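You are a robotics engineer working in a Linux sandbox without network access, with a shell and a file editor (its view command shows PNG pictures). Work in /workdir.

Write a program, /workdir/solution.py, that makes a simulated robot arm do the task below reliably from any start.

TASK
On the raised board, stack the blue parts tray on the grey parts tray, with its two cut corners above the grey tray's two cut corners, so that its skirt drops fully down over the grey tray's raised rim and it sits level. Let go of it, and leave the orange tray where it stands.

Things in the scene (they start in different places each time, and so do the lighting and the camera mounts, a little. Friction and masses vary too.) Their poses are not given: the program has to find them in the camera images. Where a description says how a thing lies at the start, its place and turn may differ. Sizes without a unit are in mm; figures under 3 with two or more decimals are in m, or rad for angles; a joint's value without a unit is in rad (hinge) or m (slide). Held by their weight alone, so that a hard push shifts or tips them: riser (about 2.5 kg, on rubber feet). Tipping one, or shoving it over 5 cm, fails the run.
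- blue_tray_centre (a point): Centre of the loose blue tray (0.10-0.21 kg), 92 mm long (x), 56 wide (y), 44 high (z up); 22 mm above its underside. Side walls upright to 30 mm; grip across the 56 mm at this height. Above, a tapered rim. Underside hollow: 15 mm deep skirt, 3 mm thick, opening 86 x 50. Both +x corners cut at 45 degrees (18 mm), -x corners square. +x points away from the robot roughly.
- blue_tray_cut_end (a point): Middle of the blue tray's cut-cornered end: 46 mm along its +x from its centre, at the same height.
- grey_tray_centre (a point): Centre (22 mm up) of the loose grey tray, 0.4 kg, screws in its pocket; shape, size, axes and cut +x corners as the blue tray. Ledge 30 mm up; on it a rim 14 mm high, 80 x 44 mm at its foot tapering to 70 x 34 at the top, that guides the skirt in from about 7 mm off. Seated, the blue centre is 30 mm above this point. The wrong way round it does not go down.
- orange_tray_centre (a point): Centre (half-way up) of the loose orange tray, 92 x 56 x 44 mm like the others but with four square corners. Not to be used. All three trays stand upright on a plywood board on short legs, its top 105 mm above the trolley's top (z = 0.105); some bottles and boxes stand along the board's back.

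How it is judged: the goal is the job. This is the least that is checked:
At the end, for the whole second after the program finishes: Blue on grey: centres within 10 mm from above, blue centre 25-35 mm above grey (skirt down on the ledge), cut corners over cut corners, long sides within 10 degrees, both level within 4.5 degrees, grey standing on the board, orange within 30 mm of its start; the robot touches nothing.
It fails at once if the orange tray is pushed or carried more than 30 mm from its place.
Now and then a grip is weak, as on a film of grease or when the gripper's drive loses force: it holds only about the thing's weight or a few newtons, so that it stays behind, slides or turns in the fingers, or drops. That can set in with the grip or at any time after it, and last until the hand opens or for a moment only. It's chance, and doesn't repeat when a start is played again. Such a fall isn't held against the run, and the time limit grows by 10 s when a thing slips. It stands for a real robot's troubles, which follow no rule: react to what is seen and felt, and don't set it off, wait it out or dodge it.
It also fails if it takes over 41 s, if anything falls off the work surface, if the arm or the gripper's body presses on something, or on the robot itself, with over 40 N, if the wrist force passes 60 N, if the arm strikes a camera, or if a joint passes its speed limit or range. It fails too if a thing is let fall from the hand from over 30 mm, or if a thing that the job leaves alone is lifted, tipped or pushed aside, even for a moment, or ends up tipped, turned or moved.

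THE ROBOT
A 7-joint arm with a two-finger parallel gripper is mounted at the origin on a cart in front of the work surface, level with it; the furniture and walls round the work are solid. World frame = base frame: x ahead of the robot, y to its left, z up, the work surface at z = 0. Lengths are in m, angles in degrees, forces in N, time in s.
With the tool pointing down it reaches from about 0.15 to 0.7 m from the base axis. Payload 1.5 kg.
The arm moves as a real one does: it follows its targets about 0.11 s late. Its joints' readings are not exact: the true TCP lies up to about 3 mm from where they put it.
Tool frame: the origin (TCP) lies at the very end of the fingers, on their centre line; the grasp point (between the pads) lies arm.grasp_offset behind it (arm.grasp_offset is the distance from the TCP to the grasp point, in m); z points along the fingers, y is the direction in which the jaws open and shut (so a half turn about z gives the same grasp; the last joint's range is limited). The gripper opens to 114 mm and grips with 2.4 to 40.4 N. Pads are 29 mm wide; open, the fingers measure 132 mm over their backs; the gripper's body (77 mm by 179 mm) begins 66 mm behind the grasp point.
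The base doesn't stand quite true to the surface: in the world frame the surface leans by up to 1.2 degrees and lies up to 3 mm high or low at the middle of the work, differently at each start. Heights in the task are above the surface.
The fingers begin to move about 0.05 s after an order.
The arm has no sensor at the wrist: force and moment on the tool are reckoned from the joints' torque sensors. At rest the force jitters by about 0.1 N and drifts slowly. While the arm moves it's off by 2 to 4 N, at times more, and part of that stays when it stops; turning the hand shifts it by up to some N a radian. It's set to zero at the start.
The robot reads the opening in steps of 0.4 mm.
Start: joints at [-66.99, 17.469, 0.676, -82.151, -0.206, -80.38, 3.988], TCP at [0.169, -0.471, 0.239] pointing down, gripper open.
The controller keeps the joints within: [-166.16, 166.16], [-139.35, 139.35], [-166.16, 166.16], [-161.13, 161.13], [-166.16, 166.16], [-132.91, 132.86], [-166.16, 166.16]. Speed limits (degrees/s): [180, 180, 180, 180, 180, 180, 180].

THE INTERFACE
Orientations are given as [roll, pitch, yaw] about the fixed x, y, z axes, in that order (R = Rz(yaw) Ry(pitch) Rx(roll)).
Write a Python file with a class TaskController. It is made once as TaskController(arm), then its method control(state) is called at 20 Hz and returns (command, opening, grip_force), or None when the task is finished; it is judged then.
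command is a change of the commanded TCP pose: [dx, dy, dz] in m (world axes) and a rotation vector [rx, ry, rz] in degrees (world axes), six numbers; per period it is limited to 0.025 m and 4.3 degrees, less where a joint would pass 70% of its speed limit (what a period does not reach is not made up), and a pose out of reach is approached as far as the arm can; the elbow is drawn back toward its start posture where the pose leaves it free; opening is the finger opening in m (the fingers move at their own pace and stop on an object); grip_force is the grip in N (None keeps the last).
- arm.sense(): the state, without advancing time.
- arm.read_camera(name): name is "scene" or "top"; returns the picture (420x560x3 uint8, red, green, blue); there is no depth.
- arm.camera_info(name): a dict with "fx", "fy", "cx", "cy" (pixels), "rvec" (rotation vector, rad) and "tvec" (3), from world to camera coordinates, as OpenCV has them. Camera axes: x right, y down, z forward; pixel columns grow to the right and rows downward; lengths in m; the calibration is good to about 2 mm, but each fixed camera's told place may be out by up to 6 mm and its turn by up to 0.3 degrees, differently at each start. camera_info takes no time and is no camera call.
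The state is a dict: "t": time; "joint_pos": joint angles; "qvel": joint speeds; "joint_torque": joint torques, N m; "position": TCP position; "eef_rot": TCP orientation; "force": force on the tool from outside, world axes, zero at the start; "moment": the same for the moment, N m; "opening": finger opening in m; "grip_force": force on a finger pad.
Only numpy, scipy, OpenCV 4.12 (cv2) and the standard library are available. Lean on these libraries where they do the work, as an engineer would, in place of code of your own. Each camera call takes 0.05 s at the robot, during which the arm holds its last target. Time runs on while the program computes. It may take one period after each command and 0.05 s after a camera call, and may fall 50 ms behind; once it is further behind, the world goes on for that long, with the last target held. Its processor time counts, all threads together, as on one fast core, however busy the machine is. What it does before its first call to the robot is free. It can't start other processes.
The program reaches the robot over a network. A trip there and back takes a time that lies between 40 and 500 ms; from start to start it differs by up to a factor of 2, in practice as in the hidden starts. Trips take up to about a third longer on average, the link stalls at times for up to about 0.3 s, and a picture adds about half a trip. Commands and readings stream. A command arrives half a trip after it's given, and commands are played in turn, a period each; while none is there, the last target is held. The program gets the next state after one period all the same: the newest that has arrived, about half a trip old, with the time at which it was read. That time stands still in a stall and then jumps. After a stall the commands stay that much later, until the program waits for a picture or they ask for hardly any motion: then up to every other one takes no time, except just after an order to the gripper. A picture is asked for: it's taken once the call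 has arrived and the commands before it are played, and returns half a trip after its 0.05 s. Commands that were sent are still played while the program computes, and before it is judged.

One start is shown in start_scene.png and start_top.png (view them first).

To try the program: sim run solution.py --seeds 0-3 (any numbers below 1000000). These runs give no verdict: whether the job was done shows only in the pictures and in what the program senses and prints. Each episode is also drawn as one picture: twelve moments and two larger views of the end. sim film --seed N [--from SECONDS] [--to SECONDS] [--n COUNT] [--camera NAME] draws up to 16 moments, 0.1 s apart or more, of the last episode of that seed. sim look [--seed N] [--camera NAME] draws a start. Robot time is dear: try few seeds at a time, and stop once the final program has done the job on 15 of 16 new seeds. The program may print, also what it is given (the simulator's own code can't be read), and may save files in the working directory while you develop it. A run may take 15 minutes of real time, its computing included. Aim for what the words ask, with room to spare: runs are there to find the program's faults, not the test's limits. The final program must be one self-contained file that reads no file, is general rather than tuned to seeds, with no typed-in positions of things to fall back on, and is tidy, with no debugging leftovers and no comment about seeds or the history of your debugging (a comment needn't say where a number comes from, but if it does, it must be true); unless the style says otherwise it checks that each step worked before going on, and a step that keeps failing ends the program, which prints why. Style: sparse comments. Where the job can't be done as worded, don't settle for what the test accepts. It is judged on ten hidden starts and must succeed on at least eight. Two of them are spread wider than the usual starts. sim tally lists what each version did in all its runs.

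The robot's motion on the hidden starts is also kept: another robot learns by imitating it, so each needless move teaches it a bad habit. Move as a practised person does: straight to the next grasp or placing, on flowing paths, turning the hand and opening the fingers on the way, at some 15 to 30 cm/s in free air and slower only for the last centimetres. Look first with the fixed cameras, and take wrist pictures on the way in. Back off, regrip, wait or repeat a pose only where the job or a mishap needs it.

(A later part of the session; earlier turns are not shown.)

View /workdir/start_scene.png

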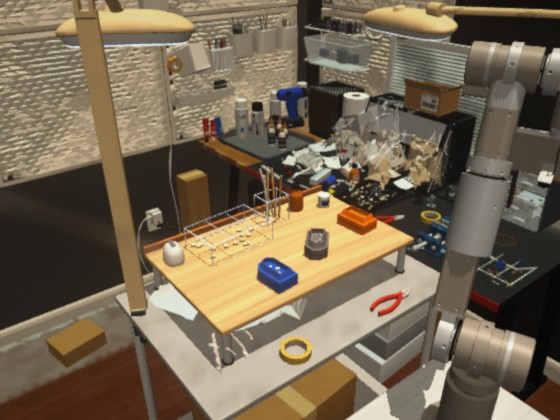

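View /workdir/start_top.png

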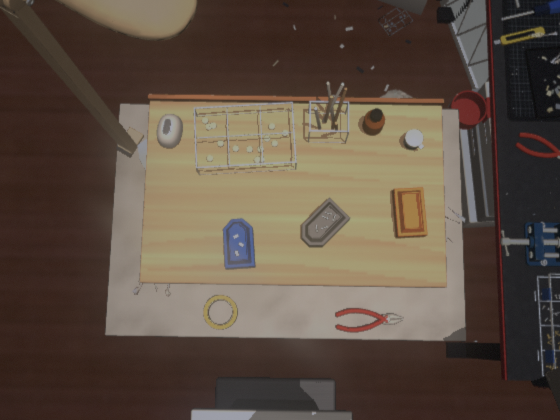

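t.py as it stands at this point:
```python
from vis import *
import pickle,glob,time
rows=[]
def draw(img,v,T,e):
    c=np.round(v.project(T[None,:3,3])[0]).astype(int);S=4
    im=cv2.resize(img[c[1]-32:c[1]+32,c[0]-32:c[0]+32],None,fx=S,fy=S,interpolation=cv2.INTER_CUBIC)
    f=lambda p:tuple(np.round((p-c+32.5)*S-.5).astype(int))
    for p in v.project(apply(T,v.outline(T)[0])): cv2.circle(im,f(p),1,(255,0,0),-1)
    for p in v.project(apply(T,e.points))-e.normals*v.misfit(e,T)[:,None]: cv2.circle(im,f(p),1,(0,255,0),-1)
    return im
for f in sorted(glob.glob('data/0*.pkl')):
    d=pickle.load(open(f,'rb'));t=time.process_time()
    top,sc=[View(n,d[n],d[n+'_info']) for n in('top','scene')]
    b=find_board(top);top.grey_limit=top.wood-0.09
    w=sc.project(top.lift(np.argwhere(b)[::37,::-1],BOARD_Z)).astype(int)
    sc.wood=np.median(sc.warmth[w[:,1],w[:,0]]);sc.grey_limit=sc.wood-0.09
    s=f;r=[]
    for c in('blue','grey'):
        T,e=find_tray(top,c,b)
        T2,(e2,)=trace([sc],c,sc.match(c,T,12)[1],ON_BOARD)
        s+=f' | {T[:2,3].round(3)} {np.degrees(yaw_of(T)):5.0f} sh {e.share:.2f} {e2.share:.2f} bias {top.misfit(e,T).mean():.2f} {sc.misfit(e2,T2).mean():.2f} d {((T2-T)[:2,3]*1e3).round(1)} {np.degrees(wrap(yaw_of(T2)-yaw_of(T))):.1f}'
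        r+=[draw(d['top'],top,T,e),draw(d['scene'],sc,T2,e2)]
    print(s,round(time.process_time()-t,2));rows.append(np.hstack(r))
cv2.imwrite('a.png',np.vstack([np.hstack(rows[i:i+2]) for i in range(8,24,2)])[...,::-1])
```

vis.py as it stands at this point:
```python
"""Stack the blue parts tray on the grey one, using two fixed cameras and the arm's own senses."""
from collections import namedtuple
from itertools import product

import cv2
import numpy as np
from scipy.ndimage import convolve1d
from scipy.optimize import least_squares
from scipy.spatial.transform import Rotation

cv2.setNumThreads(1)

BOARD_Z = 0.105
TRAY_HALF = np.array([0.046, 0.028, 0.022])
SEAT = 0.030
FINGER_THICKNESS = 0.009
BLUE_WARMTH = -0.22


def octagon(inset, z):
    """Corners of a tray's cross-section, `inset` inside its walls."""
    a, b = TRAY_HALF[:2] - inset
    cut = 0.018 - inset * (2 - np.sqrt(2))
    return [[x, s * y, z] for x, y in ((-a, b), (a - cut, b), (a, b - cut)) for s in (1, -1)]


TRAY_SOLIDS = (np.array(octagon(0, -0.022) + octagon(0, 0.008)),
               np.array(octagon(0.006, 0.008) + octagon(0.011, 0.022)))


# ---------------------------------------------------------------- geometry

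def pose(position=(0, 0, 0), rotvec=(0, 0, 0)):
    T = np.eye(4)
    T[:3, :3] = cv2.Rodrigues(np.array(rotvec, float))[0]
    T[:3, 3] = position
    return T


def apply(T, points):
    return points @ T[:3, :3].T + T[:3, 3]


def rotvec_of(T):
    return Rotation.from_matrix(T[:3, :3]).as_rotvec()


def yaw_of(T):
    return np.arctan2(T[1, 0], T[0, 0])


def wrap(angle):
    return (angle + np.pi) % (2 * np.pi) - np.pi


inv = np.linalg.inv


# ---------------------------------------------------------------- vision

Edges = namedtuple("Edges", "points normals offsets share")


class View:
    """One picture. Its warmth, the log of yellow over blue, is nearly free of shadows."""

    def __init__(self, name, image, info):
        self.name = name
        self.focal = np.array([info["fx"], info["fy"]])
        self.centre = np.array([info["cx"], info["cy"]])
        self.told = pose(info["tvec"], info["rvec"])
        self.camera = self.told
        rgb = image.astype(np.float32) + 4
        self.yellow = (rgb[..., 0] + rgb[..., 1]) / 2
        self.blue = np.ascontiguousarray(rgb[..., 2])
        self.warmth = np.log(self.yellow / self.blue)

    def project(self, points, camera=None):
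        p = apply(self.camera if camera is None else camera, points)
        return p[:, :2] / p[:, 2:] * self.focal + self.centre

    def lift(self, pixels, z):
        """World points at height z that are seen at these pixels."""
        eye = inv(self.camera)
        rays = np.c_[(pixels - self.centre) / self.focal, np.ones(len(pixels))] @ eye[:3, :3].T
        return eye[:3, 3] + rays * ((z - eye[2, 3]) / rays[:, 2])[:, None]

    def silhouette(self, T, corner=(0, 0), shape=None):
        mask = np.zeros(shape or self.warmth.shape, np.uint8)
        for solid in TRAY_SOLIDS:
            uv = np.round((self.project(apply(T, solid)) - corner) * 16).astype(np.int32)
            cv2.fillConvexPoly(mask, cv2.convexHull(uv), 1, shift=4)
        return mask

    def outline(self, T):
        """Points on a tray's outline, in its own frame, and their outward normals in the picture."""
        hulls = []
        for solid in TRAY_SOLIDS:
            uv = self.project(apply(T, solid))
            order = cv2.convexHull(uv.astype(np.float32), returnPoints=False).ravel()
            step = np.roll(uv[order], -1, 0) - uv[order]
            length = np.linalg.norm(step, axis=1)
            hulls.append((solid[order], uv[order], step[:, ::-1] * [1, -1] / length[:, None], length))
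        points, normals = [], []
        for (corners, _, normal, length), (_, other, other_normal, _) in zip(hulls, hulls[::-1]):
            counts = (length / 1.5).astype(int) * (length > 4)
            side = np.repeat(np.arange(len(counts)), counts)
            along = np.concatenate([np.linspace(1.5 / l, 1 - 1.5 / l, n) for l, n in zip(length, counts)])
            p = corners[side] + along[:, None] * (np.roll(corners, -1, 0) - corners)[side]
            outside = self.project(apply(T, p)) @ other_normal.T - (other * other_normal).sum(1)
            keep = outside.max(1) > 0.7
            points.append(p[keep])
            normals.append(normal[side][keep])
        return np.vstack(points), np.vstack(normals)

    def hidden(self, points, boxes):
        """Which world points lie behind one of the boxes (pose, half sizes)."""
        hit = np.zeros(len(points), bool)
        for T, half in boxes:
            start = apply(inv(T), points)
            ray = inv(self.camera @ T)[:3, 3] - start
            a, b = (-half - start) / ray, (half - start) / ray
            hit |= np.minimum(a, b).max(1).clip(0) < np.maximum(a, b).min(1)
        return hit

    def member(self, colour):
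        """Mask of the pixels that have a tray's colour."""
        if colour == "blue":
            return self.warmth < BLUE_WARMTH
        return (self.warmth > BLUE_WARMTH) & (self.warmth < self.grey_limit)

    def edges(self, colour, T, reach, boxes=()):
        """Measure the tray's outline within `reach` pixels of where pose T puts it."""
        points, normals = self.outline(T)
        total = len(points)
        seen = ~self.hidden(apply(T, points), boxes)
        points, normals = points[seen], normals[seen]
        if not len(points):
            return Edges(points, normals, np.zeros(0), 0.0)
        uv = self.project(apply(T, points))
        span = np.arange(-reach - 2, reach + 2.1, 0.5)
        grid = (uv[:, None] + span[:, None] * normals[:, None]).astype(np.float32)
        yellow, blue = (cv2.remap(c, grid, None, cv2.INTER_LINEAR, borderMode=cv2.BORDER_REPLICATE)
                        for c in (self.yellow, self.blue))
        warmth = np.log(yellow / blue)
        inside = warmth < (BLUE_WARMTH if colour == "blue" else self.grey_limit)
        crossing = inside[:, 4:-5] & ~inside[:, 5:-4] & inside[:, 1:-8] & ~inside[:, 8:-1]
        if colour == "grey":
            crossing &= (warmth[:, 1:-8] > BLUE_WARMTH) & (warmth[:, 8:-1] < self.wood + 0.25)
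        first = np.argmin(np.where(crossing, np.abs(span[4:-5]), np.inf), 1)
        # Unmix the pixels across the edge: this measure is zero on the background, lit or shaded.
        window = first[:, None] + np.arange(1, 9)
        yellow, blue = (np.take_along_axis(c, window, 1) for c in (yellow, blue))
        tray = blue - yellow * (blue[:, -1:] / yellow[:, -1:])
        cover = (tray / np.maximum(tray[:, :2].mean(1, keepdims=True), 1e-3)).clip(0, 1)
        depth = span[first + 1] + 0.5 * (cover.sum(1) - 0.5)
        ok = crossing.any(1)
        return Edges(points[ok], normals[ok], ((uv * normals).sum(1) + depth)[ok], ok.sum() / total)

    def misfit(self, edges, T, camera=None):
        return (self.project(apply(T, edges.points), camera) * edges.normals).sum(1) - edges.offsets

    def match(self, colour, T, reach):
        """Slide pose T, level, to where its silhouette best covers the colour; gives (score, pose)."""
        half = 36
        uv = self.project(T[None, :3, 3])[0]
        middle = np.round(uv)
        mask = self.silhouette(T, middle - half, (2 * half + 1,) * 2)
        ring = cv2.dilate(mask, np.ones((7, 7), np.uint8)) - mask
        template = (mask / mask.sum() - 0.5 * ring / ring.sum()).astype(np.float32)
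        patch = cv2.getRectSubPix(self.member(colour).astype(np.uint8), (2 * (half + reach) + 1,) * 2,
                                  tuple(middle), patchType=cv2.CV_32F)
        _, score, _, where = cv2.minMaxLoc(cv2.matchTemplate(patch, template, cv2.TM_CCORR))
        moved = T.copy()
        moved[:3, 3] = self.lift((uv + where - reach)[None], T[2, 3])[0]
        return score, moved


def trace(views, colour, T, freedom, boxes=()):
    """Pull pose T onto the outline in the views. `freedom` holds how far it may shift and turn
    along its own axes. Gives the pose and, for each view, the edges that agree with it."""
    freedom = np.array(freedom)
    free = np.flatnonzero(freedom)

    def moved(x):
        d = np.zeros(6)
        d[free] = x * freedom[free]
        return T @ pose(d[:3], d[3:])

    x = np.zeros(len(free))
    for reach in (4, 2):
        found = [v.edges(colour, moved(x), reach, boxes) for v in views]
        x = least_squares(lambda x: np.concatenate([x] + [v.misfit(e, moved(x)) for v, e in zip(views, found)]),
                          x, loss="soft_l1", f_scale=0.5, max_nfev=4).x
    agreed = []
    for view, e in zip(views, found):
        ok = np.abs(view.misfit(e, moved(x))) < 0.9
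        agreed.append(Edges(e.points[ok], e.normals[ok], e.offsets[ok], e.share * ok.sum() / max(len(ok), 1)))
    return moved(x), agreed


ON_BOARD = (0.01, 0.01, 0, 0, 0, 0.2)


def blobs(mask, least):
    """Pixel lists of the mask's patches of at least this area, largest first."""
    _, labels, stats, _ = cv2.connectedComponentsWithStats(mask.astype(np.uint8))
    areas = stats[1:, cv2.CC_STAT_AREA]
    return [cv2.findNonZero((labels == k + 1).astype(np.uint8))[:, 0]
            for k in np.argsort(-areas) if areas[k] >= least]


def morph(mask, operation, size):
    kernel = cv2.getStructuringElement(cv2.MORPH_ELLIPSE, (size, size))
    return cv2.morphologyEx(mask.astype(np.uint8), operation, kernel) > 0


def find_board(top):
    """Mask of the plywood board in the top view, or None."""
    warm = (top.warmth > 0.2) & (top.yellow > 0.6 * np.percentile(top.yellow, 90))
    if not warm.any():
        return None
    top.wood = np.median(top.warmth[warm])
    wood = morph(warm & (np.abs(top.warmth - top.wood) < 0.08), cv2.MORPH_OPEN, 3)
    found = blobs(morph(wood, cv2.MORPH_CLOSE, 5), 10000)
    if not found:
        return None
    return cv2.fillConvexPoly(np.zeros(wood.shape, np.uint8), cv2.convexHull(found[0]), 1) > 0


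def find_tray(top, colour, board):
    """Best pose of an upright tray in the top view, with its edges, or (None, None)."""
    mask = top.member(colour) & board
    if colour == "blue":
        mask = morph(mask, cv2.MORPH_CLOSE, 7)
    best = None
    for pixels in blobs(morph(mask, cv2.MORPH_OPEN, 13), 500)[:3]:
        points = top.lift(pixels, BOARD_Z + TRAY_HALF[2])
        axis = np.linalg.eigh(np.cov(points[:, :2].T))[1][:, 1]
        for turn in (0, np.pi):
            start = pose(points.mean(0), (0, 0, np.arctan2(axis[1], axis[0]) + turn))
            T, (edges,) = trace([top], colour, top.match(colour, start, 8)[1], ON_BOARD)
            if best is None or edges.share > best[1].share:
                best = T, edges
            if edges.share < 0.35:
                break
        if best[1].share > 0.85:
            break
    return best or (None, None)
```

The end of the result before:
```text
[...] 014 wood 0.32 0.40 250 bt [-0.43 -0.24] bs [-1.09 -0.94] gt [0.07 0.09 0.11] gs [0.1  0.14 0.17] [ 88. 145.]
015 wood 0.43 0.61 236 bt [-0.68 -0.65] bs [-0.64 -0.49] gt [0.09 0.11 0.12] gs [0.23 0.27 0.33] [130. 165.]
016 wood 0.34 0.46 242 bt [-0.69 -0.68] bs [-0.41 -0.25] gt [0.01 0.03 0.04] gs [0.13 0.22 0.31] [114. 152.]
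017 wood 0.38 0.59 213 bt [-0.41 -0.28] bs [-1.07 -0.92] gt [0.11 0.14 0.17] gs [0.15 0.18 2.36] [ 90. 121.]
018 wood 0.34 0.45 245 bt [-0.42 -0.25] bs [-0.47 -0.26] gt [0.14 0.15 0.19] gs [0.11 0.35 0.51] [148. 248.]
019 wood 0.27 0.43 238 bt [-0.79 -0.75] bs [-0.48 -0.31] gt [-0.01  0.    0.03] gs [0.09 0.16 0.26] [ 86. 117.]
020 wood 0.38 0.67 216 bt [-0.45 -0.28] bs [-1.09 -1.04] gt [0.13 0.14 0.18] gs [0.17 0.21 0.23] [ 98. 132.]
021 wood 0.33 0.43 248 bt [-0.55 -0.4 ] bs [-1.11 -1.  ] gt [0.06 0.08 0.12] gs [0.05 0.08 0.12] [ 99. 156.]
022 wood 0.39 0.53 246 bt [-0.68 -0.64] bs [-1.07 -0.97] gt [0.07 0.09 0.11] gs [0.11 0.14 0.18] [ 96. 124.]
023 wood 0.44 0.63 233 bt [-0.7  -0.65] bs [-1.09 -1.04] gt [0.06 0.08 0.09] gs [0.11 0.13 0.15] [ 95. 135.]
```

```bash
cd /workdir; python3 - <<'E'
s=open('vis.py').read()
a=s.index('    def member(self');b=s.index('    def misfit(')
s=s[:a]+'''    def member(self, colour, rgb=None):
        """Which pixels, of the picture or of the given ones, have a tray's colour."""
        warmth, yellow = (self.warmth, self.yellow) if rgb is None else tones(rgb)
        if colour == "blue":
            return warmth < BLUE_WARMTH
        return (warmth > BLUE_WARMTH) & (warmth < self.grey_limit) & (yellow < 200)

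    def edges(self, colour, T, reach, boxes=()):
        """Measure the tray's outline within `reach` pixels of where pose T puts it."""
        points, normals = self.outline(T)
        total = len(points)
        seen = ~self.hidden(apply(T, points), boxes)
        points, normals = points[seen], normals[seen]
        if not len(points):
            return Edges(points, normals, np.zeros(0), 0.0)
        uv = self.project(apply(T, points))
        span = np.arange(-reach - 3, reach + 3.6, 0.5)
        grid = (uv[:, None] + span[:, None] * normals[:, None]).astype(np.float32)
        rgb = cv2.remap(self.rgb, grid, None, cv2.INTER_LINEAR, borderMode=cv2.BORDER_REPLICATE)
        inside = self.member(colour, rgb)
        n = len(span) - 9
        crossing = inside[:, :n] & inside[:, 3:n + 3] & ~inside[:, 4:n + 4] & ~inside[:, 9:]
        if colour == "grey":
            beyond = tones(rgb[:, 9:])[0]
            crossing &= (beyond > 0.25) & (beyond < 0.9)
        first = np.argmin(np.where(crossing, np.abs(span[4:n + 4]), np.inf), 1)
        # Split each pixel across the edge into tray and background, either of which may be shaded.
        strip = np.take_along_axis(rgb, (first[:, None] + np.arange(10))[..., None], 1)
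        strip = np.concatenate([strip, np.full(strip.shape[:2] + (1,), 40.0)], 2)
        parts = (strip @ np.linalg.pinv(strip[:, [0, -1]])).clip(1e-6)
        depth = span[first] + 0.5 * ((parts[..., 0] / parts.sum(2)).sum(1) - 0.5)
        ok = crossing.any(1)
        return Edges(points[ok], normals[ok], ((uv * normals).sum(1) + depth)[ok], ok.sum() / total)

'''+s[b:]
a=s.index('        rgb = image.astype');b=s.index('    def project(')
s=s[:a]+'''        self.rgb = image.astype(np.float32) + 4
        self.warmth, self.yellow = tones(self.rgb)
        self.grey_limit = None

'''+s[b:]
s=s.replace('''class View:
    """One picture. Its warmth, the log of yellow over blue, is nearly free of shadows."""
''','''def tones(rgb):
    """Warmth, the log of yellow over blue, which shadows hardly change; and the yellow itself."""
    yellow = (rgb[..., 0] + rgb[..., 1]) / 2
    return np.log(yellow / rgb[..., 2]), yellow


class View:
    """One picture with its camera."""
''').replace('BLUE_WARMTH = -0.22','BLUE_WARMTH = -0.08')
open('vis.py','w').write(s)
t=open('t.py').read()
t=t.replace("        T2,(e2,)","        ww=sc.warmth[(sc.silhouette(T)>0)&(sc.warmth>BLUE_WARMTH)];sc.grey_limit=np.percentile(ww,30)+.15\n        T2,(e2,)")
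open('t.py','w').write(t)
E
OMP_NUM_THREADS=1 python3 t.py
```

```text
data/000.pkl | [ 0.548 -0.153]    20 sh 1.00 0.92 bias 0.23 0.52 d [ 3.2 -1.2] -0.7 | [0.548 0.187]    34 sh 1.00 0.82 bias -0.15 0.47 d [ 3.9 -3.2] -0.5 0.06
data/001.pkl | [0.523 0.142]    18 sh 1.00 1.00 bias 0.09 0.23 d [-6.2 -6.3] -0.4 | [ 0.605 -0.226]    71 sh 0.98 0.82 bias 0.06 0.46 d [-12.5   0.5] -0.8 0.05
data/002.pkl | [0.457 0.075]   -53 sh 1.00 0.88 bias 0.28 0.44 d [-11.9   6.8] 1.2 | [ 0.537 -0.155]  -110 sh 1.00 0.61 bias 0.08 0.35 d [-15.7  11.8] 1.7 0.05
data/003.pkl | [ 0.481 -0.196]   -43 sh 1.00 1.00 bias 0.26 0.27 d [0.5 8.7] -1.3 | [0.531 0.053]   -42 sh 1.00 0.95 bias 0.19 0.40 d [2.6 7.1] 1.4 0.05
data/004.pkl | [0.527 0.085]    -9 sh 1.00 0.92 bias 0.38 0.22 d [10.2 -4.7] -1.1 | [ 0.466 -0.047]   -76 sh 1.00 1.00 bias -0.02 0.31 d [11.9 -6.1] 1.9 0.05
data/005.pkl | [ 0.459 -0.072]   -23 sh 1.00 0.89 bias 0.36 0.40 d [7.6 0.3] -1.8 | [ 0.453 -0.264]   166 sh 1.00 0.63 bias 0.18 0.11 d [7.4 2.5] -1.3 0.05
data/006.pkl | [0.477 0.061]    -6 sh 1.00 1.00 bias 0.25 0.20 d [12.1 -3.3] -0.2 | [ 0.493 -0.162]    58 sh 1.00 1.00 bias -0.04 0.27 d [11.  -2.4] 0.1 0.05
data/007.pkl | [0.528 0.091]     7 sh 1.00 1.00 bias 0.37 0.36 d [-6.2 -1.1] -3.0 | [ 0.475 -0.136]    -5 sh 1.00 0.82 bias -0.04 0.40 d [-11.8   5.2] -3.4 0.05
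data/008.pkl | [ 0.452 -0.176]    13 sh 1.00 1.00 bias 0.35 0.31 d [12.8 -6.2] -1.9 | [ 0.6   -0.114]   -37 sh 1.00 0.92 bias 0.08 0.12 d [13.6 -4. ] 0.0 0.05
data/009.pkl | [0.485 0.061]     2 sh 1.00 0.80 bias 0.21 0.39 d [-10.4  -0.1] -2.2 | [ 0.469 -0.269]  -120 sh 1.00 0.64 bias 0.01 0.14 d [-9.2 -2. ] 2.4 0.05
data/010.pkl | [0.467 0.043]    32 sh 1.00 0.96 bias 0.07 0.18 d [ 5.4 -6.2] 0.3 | [ 0.491 -0.178]    67 sh 1.00 1.00 bias -0.06 0.29 d [ 2.4 -4.4] 0.8 0.05
data/011.pkl | [ 0.465 -0.122]   -31 sh 1.00 1.00 bias 0.24 0.21 d [0.  4.8] -0.5 | [0.446 0.057]    56 sh 1.00 0.99 bias 0.08 0.36 d [-1.4  5.7] -1.0 0.05
data/012.pkl | [ 0.634 -0.212]  -148 sh 0.32 0.63 bias 0.28 0.25 d [9.1 3.5] 2.5 | [ 0.461 -0.02 ]   -48 sh 1.00 0.91 bias -0.22 0.29 d [13.7 -0.3] 1.9 0.04
data/013.pkl | [ 0.565 -0.185]    53 sh 0.84 0.76 bias 0.22 0.18 d [  9.7 -10.4] -4.2 | [ 0.502 -0.099]  -128 sh 0.99 0.75 bias -0.10 0.11 d [ 5.7 -5.2] 0.1 0.06
data/014.pkl | [0.541 0.076]    -2 sh 1.00 1.00 bias 0.25 0.29 d [  3.9 -12.7] -0.9 | [ 0.63  -0.225]   129 sh 1.00 0.90 bias -0.12 0.32 d [  4.6 -12. ] 1.9 0.05
data/015.pkl | [0.532 0.104]   -34 sh 1.00 1.00 bias 0.28 0.16 d [-3.2  1.3] 0.2 | [0.466 0.024]   -11 sh 1.00 1.00 bias -0.19 0.22 d [-3.  1.] -0.2 0.05
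data/016.pkl | [ 0.496 -0.1  ]    43 sh 1.00 1.00 bias 0.29 0.29 d [-9.6  2.8] 0.1 | [0.559 0.186]  -158 sh 1.00 0.93 bias -0.03 0.41 d [-7.6 -1.6] -2.9 0.05
data/017.pkl | [0.488 0.193]     3 sh 1.00 0.89 bias 0.41 0.31 d [-4.2 -3.5] -1.4 | [ 0.491 -0.176]    31 sh 1.00 0.72 bias 0.07 0.27 d [-6.6 -1.4] 0.9 0.05
data/018.pkl | [ 0.537 -0.234]    31 sh 0.78 0.94 bias 0.57 0.42 d [ 6.9 10.7] 2.1 | [ 0.456 -0.113]    -5 sh 1.00 1.00 bias 0.04 0.23 d [6.6 9.7] -0.3 0.05
data/019.pkl | [0.465 0.116]    -5 sh 1.00 1.00 bias 0.23 0.28 d [-3.8 -8.6] -0.9 | [ 0.475 -0.25 ]   -11 sh 1.00 0.86 bias 0.03 0.12 d [-3.2 -9.9] -1.6 0.05
data/020.pkl | [ 0.507 -0.05 ]    41 sh 1.00 1.00 bias 0.22 0.30 d [  3.9 -13.3] 0.8 | [ 0.507 -0.172]    44 sh 1.00 0.94 bias -0.06 0.44 d [  3.5 -12.5] 0.2 0.05
data/021.pkl | [ 0.476 -0.274]    13 sh 1.00 0.92 bias 0.47 0.13 d [  0.5 -18.1] -2.8 | [ 0.499 -0.095]   -32 sh 1.00 0.95 bias 0.05 0.40 d [ -3.7 -12.4] -1.6 0.05
data/022.pkl | [0.467 0.016]    14 sh 1.00 0.99 bias 0.32 0.44 d [ 0.3 -1.4] -2.6 | [ 0.456 -0.174]  -148 sh 1.00 0.97 bias 0.21 0.46 d [ 2.3 -4.3] 1.2 0.05
data/023.pkl | [ 0.613 -0.231]    48 sh 1.00 0.93 bias 0.14 0.27 d [-2.9  9.9] 0.7 | [ 0.516 -0.028]  -137 sh 1.00 1.00 bias -0.05 0.38 d [-3.3  8.9] 0.8 0.05
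```

```bash
cd /workdir; python3 - <<'E'
s=open('vis.py').read()
s=s.replace("""            if edges.share < 0.35:
                break
""","")
open('vis.py','w').write(s)
t=open('t.py').read()
t=t.replace("        r+=[","        A.append(np.c_[e2.points,sc.misfit(e2,T2),e2.normals]);B.append(np.c_[e.points,top.misfit(e,T),e.normals]);r+=[").replace("rows=[]","rows=[];A=[];B=[]")
t+='''
for A in (A,B):
  A=np.vstack(A);print()
  for nm,z in (('bot',A[:,2]<-.0215),('vert',(A[:,2]>-.0215)&(A[:,2]<.0075)),('ledge',abs(A[:,2]-.008)<.0004),('slope',(A[:,2]>.0085)&(A[:,2]<.0215)),('top',A[:,2]>.0215)):
    ins=.011 if nm=='top' else 0
    back=A[:,0]<-.0455+ins;front=A[:,0]>.0455-ins;side=abs(A[:,1])>.0275-ins;cut=~(back|front|side)
    print(nm,[(n,int((z&m).sum()),round(float(A[z&m,3].mean()),2)) for n,m in(('back',back),('front',front),('side',side),('cut',cut)) if (z&m).any()])
'''
open('t.py','w').write(t)
E
OMP_NUM_THREADS=1 python3 t.py | tail -25
```

View /workdir/a.png

```text
data/011.pkl | [ 0.465 -0.122]   -31 sh 1.00 1.00 bias 0.24 0.21 d [0.  4.8] -0.5 | [0.446 0.057]    56 sh 1.00 0.99 bias 0.08 0.36 d [-1.4  5.7] -1.0 0.06
data/012.pkl | [ 0.635 -0.211]    34 sh 0.70 0.79 bias 0.56 0.22 d [10.3  3.5] 2.8 | [ 0.461 -0.02 ]   -48 sh 1.00 0.91 bias -0.22 0.29 d [13.7 -0.3] 1.9 0.05
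data/013.pkl | [ 0.565 -0.185]    53 sh 0.84 0.76 bias 0.22 0.18 d [  9.7 -10.4] -4.2 | [ 0.502 -0.099]  -128 sh 0.99 0.75 bias -0.10 0.11 d [ 5.7 -5.2] 0.1 0.06
data/014.pkl | [0.541 0.076]    -2 sh 1.00 1.00 bias 0.25 0.29 d [  3.9 -12.7] -0.9 | [ 0.63  -0.225]   129 sh 1.00 0.90 bias -0.12 0.32 d [  4.6 -12. ] 1.9 0.05
data/015.pkl | [0.532 0.104]   -34 sh 1.00 1.00 bias 0.28 0.16 d [-3.2  1.3] 0.2 | [0.466 0.024]   -11 sh 1.00 1.00 bias -0.19 0.22 d [-3.  1.] -0.2 0.05
data/016.pkl | [ 0.496 -0.1  ]    43 sh 1.00 1.00 bias 0.29 0.29 d [-9.6  2.8] 0.1 | [0.559 0.186]  -158 sh 1.00 0.93 bias -0.03 0.41 d [-7.6 -1.6] -2.9 0.05
data/017.pkl | [0.488 0.193]     3 sh 1.00 0.89 bias 0.41 0.31 d [-4.2 -3.5] -1.4 | [ 0.491 -0.176]    31 sh 1.00 0.72 bias 0.07 0.27 d [-6.6 -1.4] 0.9 0.06
data/018.pkl | [ 0.537 -0.234]    31 sh 0.78 0.94 bias 0.57 0.42 d [ 6.9 10.7] 2.1 | [ 0.456 -0.113]    -5 sh 1.00 1.00 bias 0.04 0.23 d [6.6 9.7] -0.3 0.06
data/019.pkl | [0.465 0.116]    -5 sh 1.00 1.00 bias 0.23 0.28 d [-3.8 -8.6] -0.9 | [ 0.475 -0.25 ]   -11 sh 1.00 0.86 bias 0.03 0.12 d [-3.2 -9.9] -1.6 0.06
data/020.pkl | [ 0.507 -0.05 ]    41 sh 1.00 1.00 bias 0.22 0.30 d [  3.9 -13.3] 0.8 | [ 0.507 -0.172]    44 sh 1.00 0.94 bias -0.06 0.44 d [  3.5 -12.5] 0.2 0.06
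data/021.pkl | [ 0.476 -0.274]    13 sh 1.00 0.92 bias 0.47 0.13 d [  0.5 -18.1] -2.8 | [ 0.499 -0.095]   -32 sh 1.00 0.95 bias 0.05 0.40 d [ -3.7 -12.4] -1.6 0.06
data/022.pkl | [0.467 0.016]    14 sh 1.00 0.99 bias 0.32 0.44 d [ 0.3 -1.4] -2.6 | [ 0.456 -0.174]  -148 sh 1.00 0.97 bias 0.21 0.46 d [ 2.3 -4.3] 1.2 0.06
data/023.pkl | [ 0.613 -0.231]    48 sh 1.00 0.93 bias 0.14 0.27 d [-2.9  9.9] 0.7 | [ 0.516 -0.028]  -137 sh 1.00 1.00 bias -0.05 0.38 d [-3.3  8.9] 0.8 0.06

bot [('back', 439, 0.22), ('front', 27, 0.26), ('side', 706, 0.25), ('cut', 116, 0.31)]
vert [('back', 318, 0.2), ('front', 125, 0.36), ('side', 450, 0.2)]
ledge [('back', 60, 0.36), ('front', 29, 0.56), ('side', 191, 0.38), ('cut', 87, 0.41)]
slope [('cut', 29, 0.33)]
top [('back', 15, 0.4), ('front', 29, 0.51), ('side', 359, 0.44), ('cut', 135, 0.47)]

bot [('back', 674, 0.18), ('front', 48, -0.08), ('side', 1041, 0.17), ('cut', 216, 0.06)]
vert [('back', 12, 0.01), ('front', 9, 0.13), ('side', 14, 0.02)]
ledge [('back', 224, -0.03), ('front', 255, 0.23), ('side', 1296, 0.15), ('cut', 560, 0.14)]
slope []
top []
```

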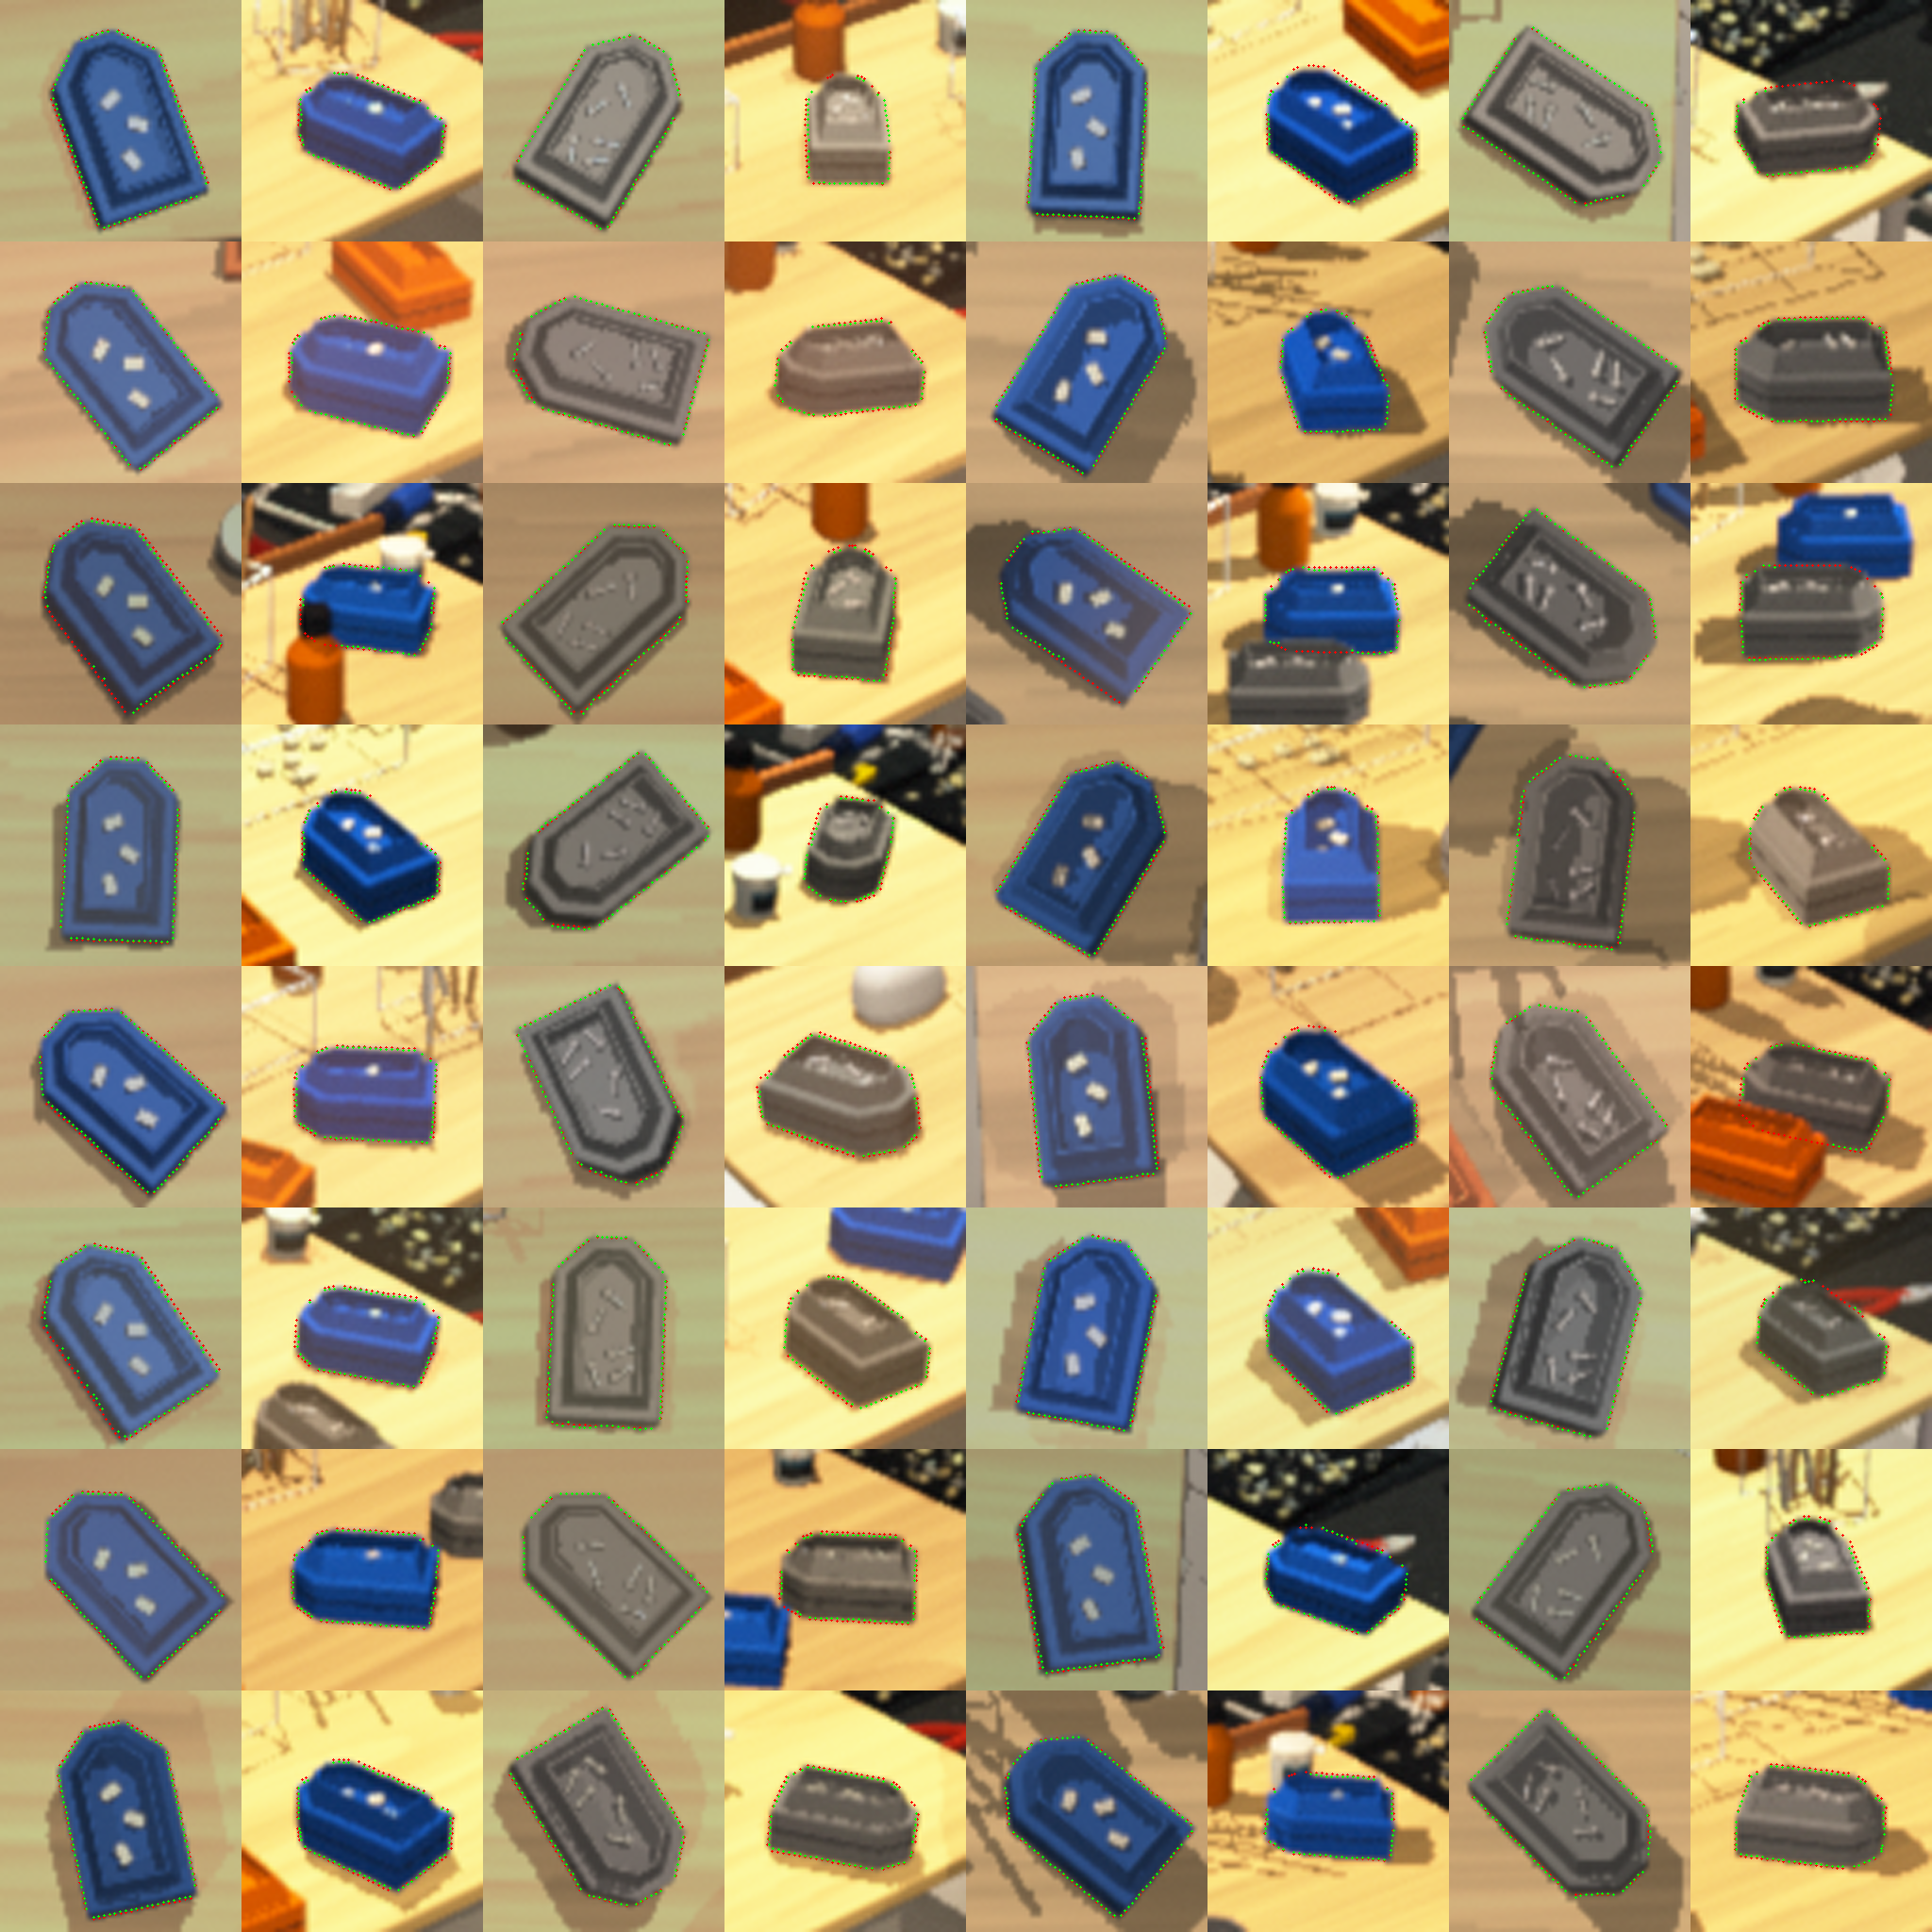

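```bash
cd /workdir; python3 - <<'E'
s=open('vis.py').read()
s=s.replace('''        inside = self.member(colour, rgb)
''','''        # From above, a blue wall in warm light can look grey, but it still differs from the wood.
        on_wood = colour == "grey" or self.name == "top"
        inside = self.member(colour, rgb) | (on_wood & self.member("grey", rgb))
''').replace('''        if colour == "grey":
            beyond''','''        if on_wood:
            beyond''').replace("sum(1) - 0.5)\n","sum(1) - 0.5) + GLARE[self.name]\n").replace('BLUE_WARMTH = -0.08\n','''BLUE_WARMTH = -0.08
GLARE = {"top": 0.1, "scene": 0.3}  # pixels by which the bright board eats into a tray's outline
''')
open('vis.py','w').write(s)
E
cat > ctl.py <<'E'


def find_clutter(top, board, trays):
    """Tops of columns that cover all else on the board. Dark grey things may be the tall tools."""
    taken = morph(sum(top.silhouette(T) for T in trays), cv2.MORPH_DILATE, 9)
    free = morph(board, cv2.MORPH_ERODE, 7) & ~taken
    other = free & (np.abs(top.warmth - top.wood) > 0.1)
    orange = np.zeros(board.shape, np.uint8)
    for pixels in blobs(morph(other & (top.warmth > top.wood), cv2.MORPH_OPEN, 5), 900):
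        cv2.fillConvexPoly(orange, cv2.convexHull(pixels), 1)
    other &= ~morph(orange, cv2.MORPH_DILATE, 9)
    dark = other & (top.warmth < top.wood) & (top.yellow < 0.8 * np.median(top.yellow[board]))
    dark = cv2.erode(dark.astype(np.uint8), np.ones((2, 2), np.uint8))
    columns = []
    for mask, heights in ((orange, [0.044]), (other, [0.05, 0.09]), (dark, [0.125, 0.165])):
        for height in heights:
            points = top.lift(np.argwhere(mask)[:, ::-1], BOARD_Z + height)
            cells = np.round(points[:, :2] / 0.008) @ [1000, 1]
            columns.append(points[np.unique(cells, return_index=True)[1]])
    return np.vstack(columns)


class Estimate:
    """Joint least-squares estimate of the cameras' errors, the board's lean and the trays' poses."""

    def __init__(self):
        self.x = self.mean = self.sigma = np.zeros(0)
        self.terms = []
        self.cameras = {name: self.unknown([0.003] * 3 + [0.0026] * 3) for name in ("top", "scene")}
        self.board = self.unknown([0.002, 0.01, 0.01])

    def unknown(self, sigma, mean=0.0):
        first = len(self.x)
        mean = mean + np.zeros(len(sigma))
        self.x, self.mean, self.sigma = np.r_[self.x, mean], np.r_[self.mean, mean], np.r_[self.sigma, sigma]
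        return slice(first, len(self.x))

    def camera(self, view, x):
        error = x[self.cameras[view.name]]
        return pose(error[:3], error[3:]) @ view.told

    def standing(self, T):
        """Add a tray that stands on the board near pose T; gives its pose as a function of x."""
        own = self.unknown([0.05, 0.05, 0.5], [T[0, 3], T[1, 3], yaw_of(T)])

        def tray(x):
            (px, py, yaw), (rise, roll, pitch) = x[own], x[self.board]
            z = BOARD_Z + TRAY_HALF[2] + rise + roll * py - pitch * (px - WORK_MIDDLE_X)
            return pose((px, py, z), (roll, pitch, 0)) @ pose(rotvec=(0, 0, yaw))
        return tray

    def reached(self, hand):
        """Add the hand's true pose where its joints put it at `hand`, as a function of x."""
        own = self.unknown([0.001] * 3)
        return lambda x: pose(x[own]) @ hand

    def observe(self, view, edges, tray):
        self.terms.append(lambda x: view.misfit(edges, tray(x), self.camera(view, x)) / 1.1)

    def solve(self):
        def residuals(u):
            x = self.mean + u * self.sigma
            return np.concatenate([u] + [term(x) for term in self.terms])
        fit = least_squares(lambda v: residuals(v - 10), (self.x - self.mean) / self.sigma + 10, max_nfev=3, ftol=0.05)
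        self.x = self.mean + (fit.x - 10) * self.sigma
        self.covariance = inv(fit.jac.T @ fit.jac) * np.outer(self.sigma, self.sigma)

    def zeroed(self, part):
        """How unlikely it is that these unknowns are zero (chi-square), and the estimate if they are."""
        pull = np.linalg.solve(self.covariance[part, part], self.x[part])
        return self.x[part] @ pull, self.x - self.covariance[:, part] @ pull


# ---------------------------------------------------------------- paths

PERIOD = 0.05
SPEED = 0.28
TURN_RATE = np.radians(78)
WRIST_RATE = np.radians(110)
WRIST_LIMIT = np.radians(163)
WORK_MIDDLE_X = 0.55
MARGIN = 0.02


def azimuth(T):
    return np.arctan2(T[1, 3], T[0, 3])


def smooth(knots, durations, taps):
    """Samples, one a period, along straight legs between knots, with the corners rounded."""
    times = np.r_[0, np.cumsum(np.maximum(durations, 1e-6))]
    t = np.arange(-(taps // 2) + 1, np.ceil(times[-1] / PERIOD) + taps // 2 + 1) * PERIOD
    samples = np.column_stack([np.interp(t, times, k) for k in np.transpose(knots)])
    window = np.hanning(taps + 2)[1:-1]
    return convolve1d(samples, window / window.sum(), axis=0, mode="nearest")


def poses_along(samples, start, goal, turn):
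    """Hand poses for samples (x, y, z, share of the turn); the turn is about the vertical."""
    share = samples[:, 3:]
    rest = rotvec_of(inv(start) @ pose(rotvec=(0, 0, -turn)) @ goal)
    poses = np.tile(np.eye(4), (len(samples), 1, 1))
    poses[:, :3, :3] = (Rotation.from_rotvec(share * [0, 0, turn]).as_matrix() @ start[:3, :3]
                        @ Rotation.from_rotvec(share * rest).as_matrix())
    poses[:, :3, 3] = samples[:, :3]
    return poses


def gaps(clutter, samples, yaws, parts):
    """Least distance from each clutter column to the parts (half length, half width, underside)."""
    d = clutter[:, None] - samples[:, :3]
    c, s = np.cos(yaws), np.sin(yaws)
    along, across = np.abs(d[..., 0] * c + d[..., 1] * s), np.abs(d[..., 1] * c - d[..., 0] * s)
    return np.min([np.maximum(np.maximum(along - a, across - b), under - d[..., 2]).min(1)
                   for a, b, under in parts], 0)


def route(start, goal, turn, leave, arrive, parts, clutter, creep=0.0):
    """The quickest smooth path that rises to height `leave`, comes down from height `arrive`, and
    keeps clear of the clutter. The last `creep` metres are slow."""
    a, b = start[:3, 3], goal[:3, 3]
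    span = (b - a)[:2]
    side = np.array([-span[1], span[0], 0]) / max(np.linalg.norm(span), 0.1)
    spin = max(abs(turn) / TURN_RATE, abs(azimuth(goal) - azimuth(start) - turn) / WRIST_RATE)
    options = []
    for level, bow, share in product((0, 0.125, 0.2), (0, 0.04, -0.04, 0.08, -0.08, 0.13, -0.13), (0.5, 0, 1)):
        up = np.r_[a[:2], max(a[2], leave, BOARD_Z + level)]
        down = np.r_[b[:2], max(b[2], arrive, BOARD_Z + level)]
        middle = (up + down) / 2 + bow * side
        if bow and not 0.27 < np.linalg.norm(middle[:2]) < 0.65:
            continue
        knots = np.c_[[a, up, middle, down, b + [0, 0, creep], b], [0, 0, share, 1, 1, 1]]
        legs = np.diff(knots, axis=0)
        durations = np.maximum(np.linalg.norm(legs[:, :3], axis=1) / [0.2, SPEED, SPEED, 0.17, 0.06],
                               legs[:, 3] * spin)
        options.append((durations.sum() + 3 * level + 2 * abs(bow) + 0.1 * (share != 0.5), knots, durations))
    near = clutter[np.linalg.norm(clutter[:, :2] - (a + b)[:2] / 2, axis=1) < np.linalg.norm(span) / 2 + 0.18]
    yaw = yaw_of(start)
    allowed = np.minimum(gaps(near, np.array([a, b]), np.array([yaw, yaw + turn]), parts), MARGIN)
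    best = None
    for cost, knots, durations in sorted(options, key=lambda option: option[0]):
        if best and cost > best[0]:
            break
        samples = smooth(knots, durations, 9)
        breach = np.max(allowed - gaps(near, samples[::2], yaw + turn * samples[::2, 3], parts), initial=0)
        cost += 500 * max(breach - 0.003, 0)
        if best is None or cost < best[0]:
            best = cost, samples
    return poses_along(best[1], start, goal, turn)


def line(start, goal, speed, taps=5):
    distance = np.linalg.norm((goal - start)[:3, 3])
    duration = max(distance / speed, np.linalg.norm(rotvec_of(inv(start) @ goal)) / TURN_RATE)
    return poses_along(smooth([np.r_[start[:3, 3], 0], np.r_[goal[:3, 3], 1]], [duration], taps), start, goal, 0)


def raised(T, height):
    return pose((0, 0, height)) @ T
E
cat > main.py <<'E'


# ---------------------------------------------------------------- the job

OPEN = 0.082
GRIP = 25.0
HOVER = 0.032


class Failure(Exception):
    pass


class TaskController:
    def __init__(self, arm):
        self.arm = arm
        self.state = None
        self.steps = self.job()
        self.opening = OPEN
        self.body_z = arm.grasp_offset + 0.066

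    def control(self, state):
        self.state = state
        try:
            return next(self.steps, None)
        except Failure as failure:
            print("Stopped:", failure)
            return None

    def hand(self):
        return pose(self.state["position"], Rotation.from_euler("xyz", self.state["eef_rot"], degrees=True).as_rotvec())

    def step(self, target=None):
        target = self.target if target is None else target
        change = np.r_[(target - self.target)[:3, 3], np.degrees(rotvec_of(target @ inv(self.target)))]
        self.target = target
        return change, self.opening, GRIP

    def follow(self, path):
        for target in path:
            yield self.step(target)

    def settle(self):
        for _ in range(20):
            if np.linalg.norm((self.hand() - self.target)[:3, 3]) < 0.001: break
            yield self.step()

    def view(self, name):
        view = View(name, self.arm.read_camera(name), self.arm.camera_info(name))
        view.camera = self.estimate.camera(view, self.estimate.x)
        self.state = self.arm.sense()
        return view

    def hand_boxes(self, hand):
        y = self.state["opening"] / 2 + 0.008
        return [(hand @ pose((0, s * y, -0.04)), np.array([0.019, 0.012, 0.044])) for s in (1, -1)] + [
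            (hand @ pose((0, 0, -self.body_z - 0.1)), np.array([0.043, 0.094, 0.105]))]

    def survey(self):
        est = self.estimate = Estimate()
        top, scene = self.view("top"), self.view("scene")
        board = find_board(top)
        top.grey_limit = top.wood - 0.09
        found = {c: find_tray(top, c, board) for c in ("blue", "grey")}
        patch = scene.warmth[(scene.silhouette(found["grey"][0]) > 0) & ~scene.member("blue")]
        scene.grey_limit = np.percentile(patch, 30) + 0.15
        trays = {}
        for colour, (T, edges) in found.items():
            trays[colour] = est.standing(T)
            est.observe(top, edges, trays[colour])
            _, (edges,) = trace([scene], colour, scene.match(colour, T, 12)[1], (0.01, 0.01, 0, 0, 0, 0.03))
            est.observe(scene, edges, trays[colour])
        est.solve()
        self.blue, self.grey = trays["blue"], trays["grey"]
        top.camera = est.camera(top, est.x)
        self.clutter = find_clutter(top, board, [self.blue(est.x), self.grey(est.x)])

    def wrist_at(self, T):
        now = self.hand()
        return wrap(np.radians(self.state["joint_pos"][6]) + azimuth(T) - azimuth(now) - yaw_of(T) + yaw_of(now))

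    def turn_to(self, goal, wrist):
        return azimuth(goal) - azimuth(self.target) - wrist + np.radians(self.state["joint_pos"][6])

    def job(self):
        self.target = self.hand()
        self.survey()
        est = self.estimate
        blue, grey = self.blue(est.x), self.grey(est.x)
        options = []
        for flip in (0, np.pi):
            grasp = pose((-0.002, 0, -0.001 - self.arm.grasp_offset), (0, 0, flip)) @ pose(rotvec=(np.pi, 0, 0))
            w0, w1 = self.wrist_at(blue @ grasp), self.wrist_at(grey @ grasp)
            options.append((abs(w0 - np.radians(self.state["joint_pos"][6])) * .5 + abs(w1 - w0) + 100 * max(0, max(abs(w0), abs(w1)) - WRIST_LIMIT), grasp, w0, w1))
        _, grasp, w0, w1 = min(options, key=lambda o: o[0])
        pick = blue @ grasp
        print('wrist', np.degrees([w0, w1]), est.x[:15].round(4))
        body = (0.0385, 0.0895, self.body_z)
        yield from self.follow(route(self.target, pick, self.turn_to(pick, w0), 0, pick[2, 3] + 0.065, [(0.015, 0.052, 0), body], self.clutter, 0.012))
        yield from self.settle()
        self.opening = 0.0
        for _ in range(30):
            yield self.step()
            if self.state["grip_force"] > 0.7 * GRIP: break
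        self.view("scene")
        seat = grey @ pose((0, 0, SEAT)) @ grasp
        hover = raised(seat, HOVER)
        yield from self.follow(route(self.target, hover, self.turn_to(hover, w1), pick[2, 3] + 0.072, hover[2, 3] + .01, [(0.046, 0.04, -0.01), body], self.clutter))
        yield from self.settle()
        self.view("scene"); self.view("top")
        f0 = self.state["force"].copy()
        for T in line(self.target, raised(seat, -0.006), 0.03):
            yield self.step(T)
            if self.state["force"][2] - f0[2] > 8: break
        for _ in range(8): yield self.step()
        self.view("scene")
        self.opening = OPEN
        for _ in range(8): yield self.step()
        yield from self.follow(line(self.target, raised(self.target, 0.07), 0.2))
        yield from self.settle()
        self.view("scene"); self.view("top")
E
cat > log.py <<'E'


import pickle as _p, os as _o
class _Arm:
    def __init__(s, a, log): s.a=a; s.log=log; s.grasp_offset=a.grasp_offset
    def sense(s): return s.a.sense()
    def camera_info(s,n): return s.a.camera_info(n)
    def read_camera(s,n):
        i=s.a.read_camera(n); s.log['pics'].append((n,i,s.a.camera_info(n),s.a.sense())); return i
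_T=TaskController
class TaskController(_T):
    def __init__(s, arm):
        s.log={'pics':[],'steps':[]}; super().__init__(_Arm(arm,s.log))
    def control(s, st):
        r=None
        try:
            r=super().control(st)
            s.log['steps'].append((st,s.target.copy(),s.opening))
            return r
        finally:
            if r is None:
                f='runs/%03d.pkl'%len(_o.listdir('runs')); _p.dump(s.log,open(f,'wb')); print(f)
E
mkdir -p runs; cat > mk.sh <<'E'
cat vis.py ctl.py main.py > solution.py; cat solution.py log.py > dev.py
E
sh mk.sh; OMP_NUM_THREADS=1 python3 t.py | head -24 | cut -c1-90; sim run dev.py --seeds 0,5
```

```text
data/000.pkl | [ 0.547 -0.153]    20 sh 0.98 1.00 bias -0.25 0.27 d [ 2.9 -1.3] 0.3 | [0.5
data/001.pkl | [0.523 0.142]    18 sh 1.00 1.00 bias -0.36 -0.03 d [-6.6 -5.8] 0.2 | [ 0.6
data/002.pkl | [0.457 0.075]   -53 sh 1.00 1.00 bias -0.07 0.27 d [-12.2   7.1] 0.0 | [ 0.
data/003.pkl | [ 0.481 -0.195]   -42 sh 1.00 1.00 bias -0.02 0.03 d [0.3 9.1] -0.5 | [0.53
data/004.pkl | [0.527 0.085]    -9 sh 1.00 0.92 bias 0.15 0.03 d [ 9.8 -4.2] 0.1 | [ 0.466
data/005.pkl | [ 0.458 -0.072]   -23 sh 1.00 1.00 bias 0.14 0.24 d [7.2 0.9] -0.6 | [ 0.45
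data/006.pkl | [0.477 0.061]    -6 sh 1.00 1.00 bias -0.03 -0.00 d [11.8 -2.6] 0.9 | [ 0.4
data/007.pkl | [0.528 0.091]     7 sh 1.00 1.00 bias 0.14 0.11 d [-6.5 -0.8] -1.6 | [ 0.47
data/008.pkl | [ 0.452 -0.176]    13 sh 1.00 1.00 bias 0.11 0.05 d [12.4 -5.9] -0.9 | [ 0.
data/009.pkl | [0.485 0.061]     2 sh 1.00 1.00 bias -0.01 0.31 d [-10.9   0.4] -0.3 | [ 0
data/010.pkl | [0.467 0.042]    32 sh 1.00 0.97 bias -0.20 -0.09 d [ 5.3 -6.1] -0.1 | [ 0.
data/011.pkl | [ 0.464 -0.122]   -31 sh 1.00 1.00 bias -0.14 -0.03 d [0.  5.2] 0.4 | [0.44
data/012.pkl | [ 0.633 -0.21 ]    34 sh 0.99 0.82 bias -0.22 0.02 d [11.8  2.6] 1.4 | [ 0.
data/013.pkl | [ 0.564 -0.184]    52 sh 0.88 0.82 bias -0.36 -0.05 d [ 10.7 -11.3] -2.3 | 
data/014.pkl | [0.54  0.076]    -2 sh 1.00 1.00 bias -0.15 0.09 d [  4.3 -12.1] 0.5 | [ 0.
data/015.pkl | [0.532 0.104]   -34 sh 1.00 1.00 bias -0.04 -0.09 d [-3.6  1.5] -0.4 | [0.4
data/016.pkl | [ 0.496 -0.1  ]    43 sh 1.00 1.00 bias 0.00 0.02 d [-9.7  2.8] -0.7 | [0.5
data/017.pkl | [0.488 0.192]     3 sh 1.00 1.00 bias -0.05 0.20 d [-4.4 -2.4] -0.5 | [ 0.4
data/018.pkl | [ 0.536 -0.233]    31 sh 1.00 1.00 bias 0.07 0.19 d [ 6.8 10. ] 1.8 | [ 0.4
data/019.pkl | [0.465 0.116]    -5 sh 0.87 1.00 bias 0.06 0.07 d [-4.3 -8. ] 0.1 | [ 0.475
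data/020.pkl | [ 0.507 -0.05 ]    41 sh 1.00 1.00 bias -0.10 0.02 d [  3.9 -13. ] 0.0 | [ 
data/021.pkl | [ 0.476 -0.274]    13 sh 1.00 0.92 bias 0.07 -0.06 d [ -0.2 -17.7] -1.7 | [
data/022.pkl | [0.467 0.016]    14 sh 1.00 1.00 bias 0.06 0.19 d [ 0.  -1.1] -1.4 | [ 0.45
data/023.pkl | [ 0.613 -0.231]    47 sh 1.00 0.93 bias -0.26 0.01 d [-3.5 10.2] 1.7 | [ 0.
seed 0: ran (14.75 s, 0.07 s of it while the program computed)
  peaks (forces smoothed over 0.04 s; joint_speed as a share of its limit): {'wrist_N': 15.49, 'joint_speed': 0.42}
  printed:
    wrist [  0.73004061 -88.63069613] [-0.0015 -0.0015 -0.0031  0.0017 -0.001  -0.0006  0.0017  0.0007  0.0008
     -0.0017  0.0016  0.001   0.001   0.0117  0.0003]
    runs/001.pkl
seed 5: ran (15.62 s, 0.08 s of it while the program computed)
  peaks (forces smoothed over 0.04 s; joint_speed as a share of its limit): {'wrist_N': 18.02, 'joint_speed': 0.38}
  printed:
    wrist [-161.98056671  -12.3732813 ] [-0.0008  0.0025  0.0004 -0.0024 -0.0003  0.0006 -0.0007 -0.0004  0.0025
     -0.0003 -0.0015  0.     -0.0008  0.0072  0.0039]
    runs/000.pkl
seed 0 drawn, picture: /workdir/pics/film_26_0.png
seed 5 drawn, picture: /workdir/pics/film_26_5.png
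2 run
```

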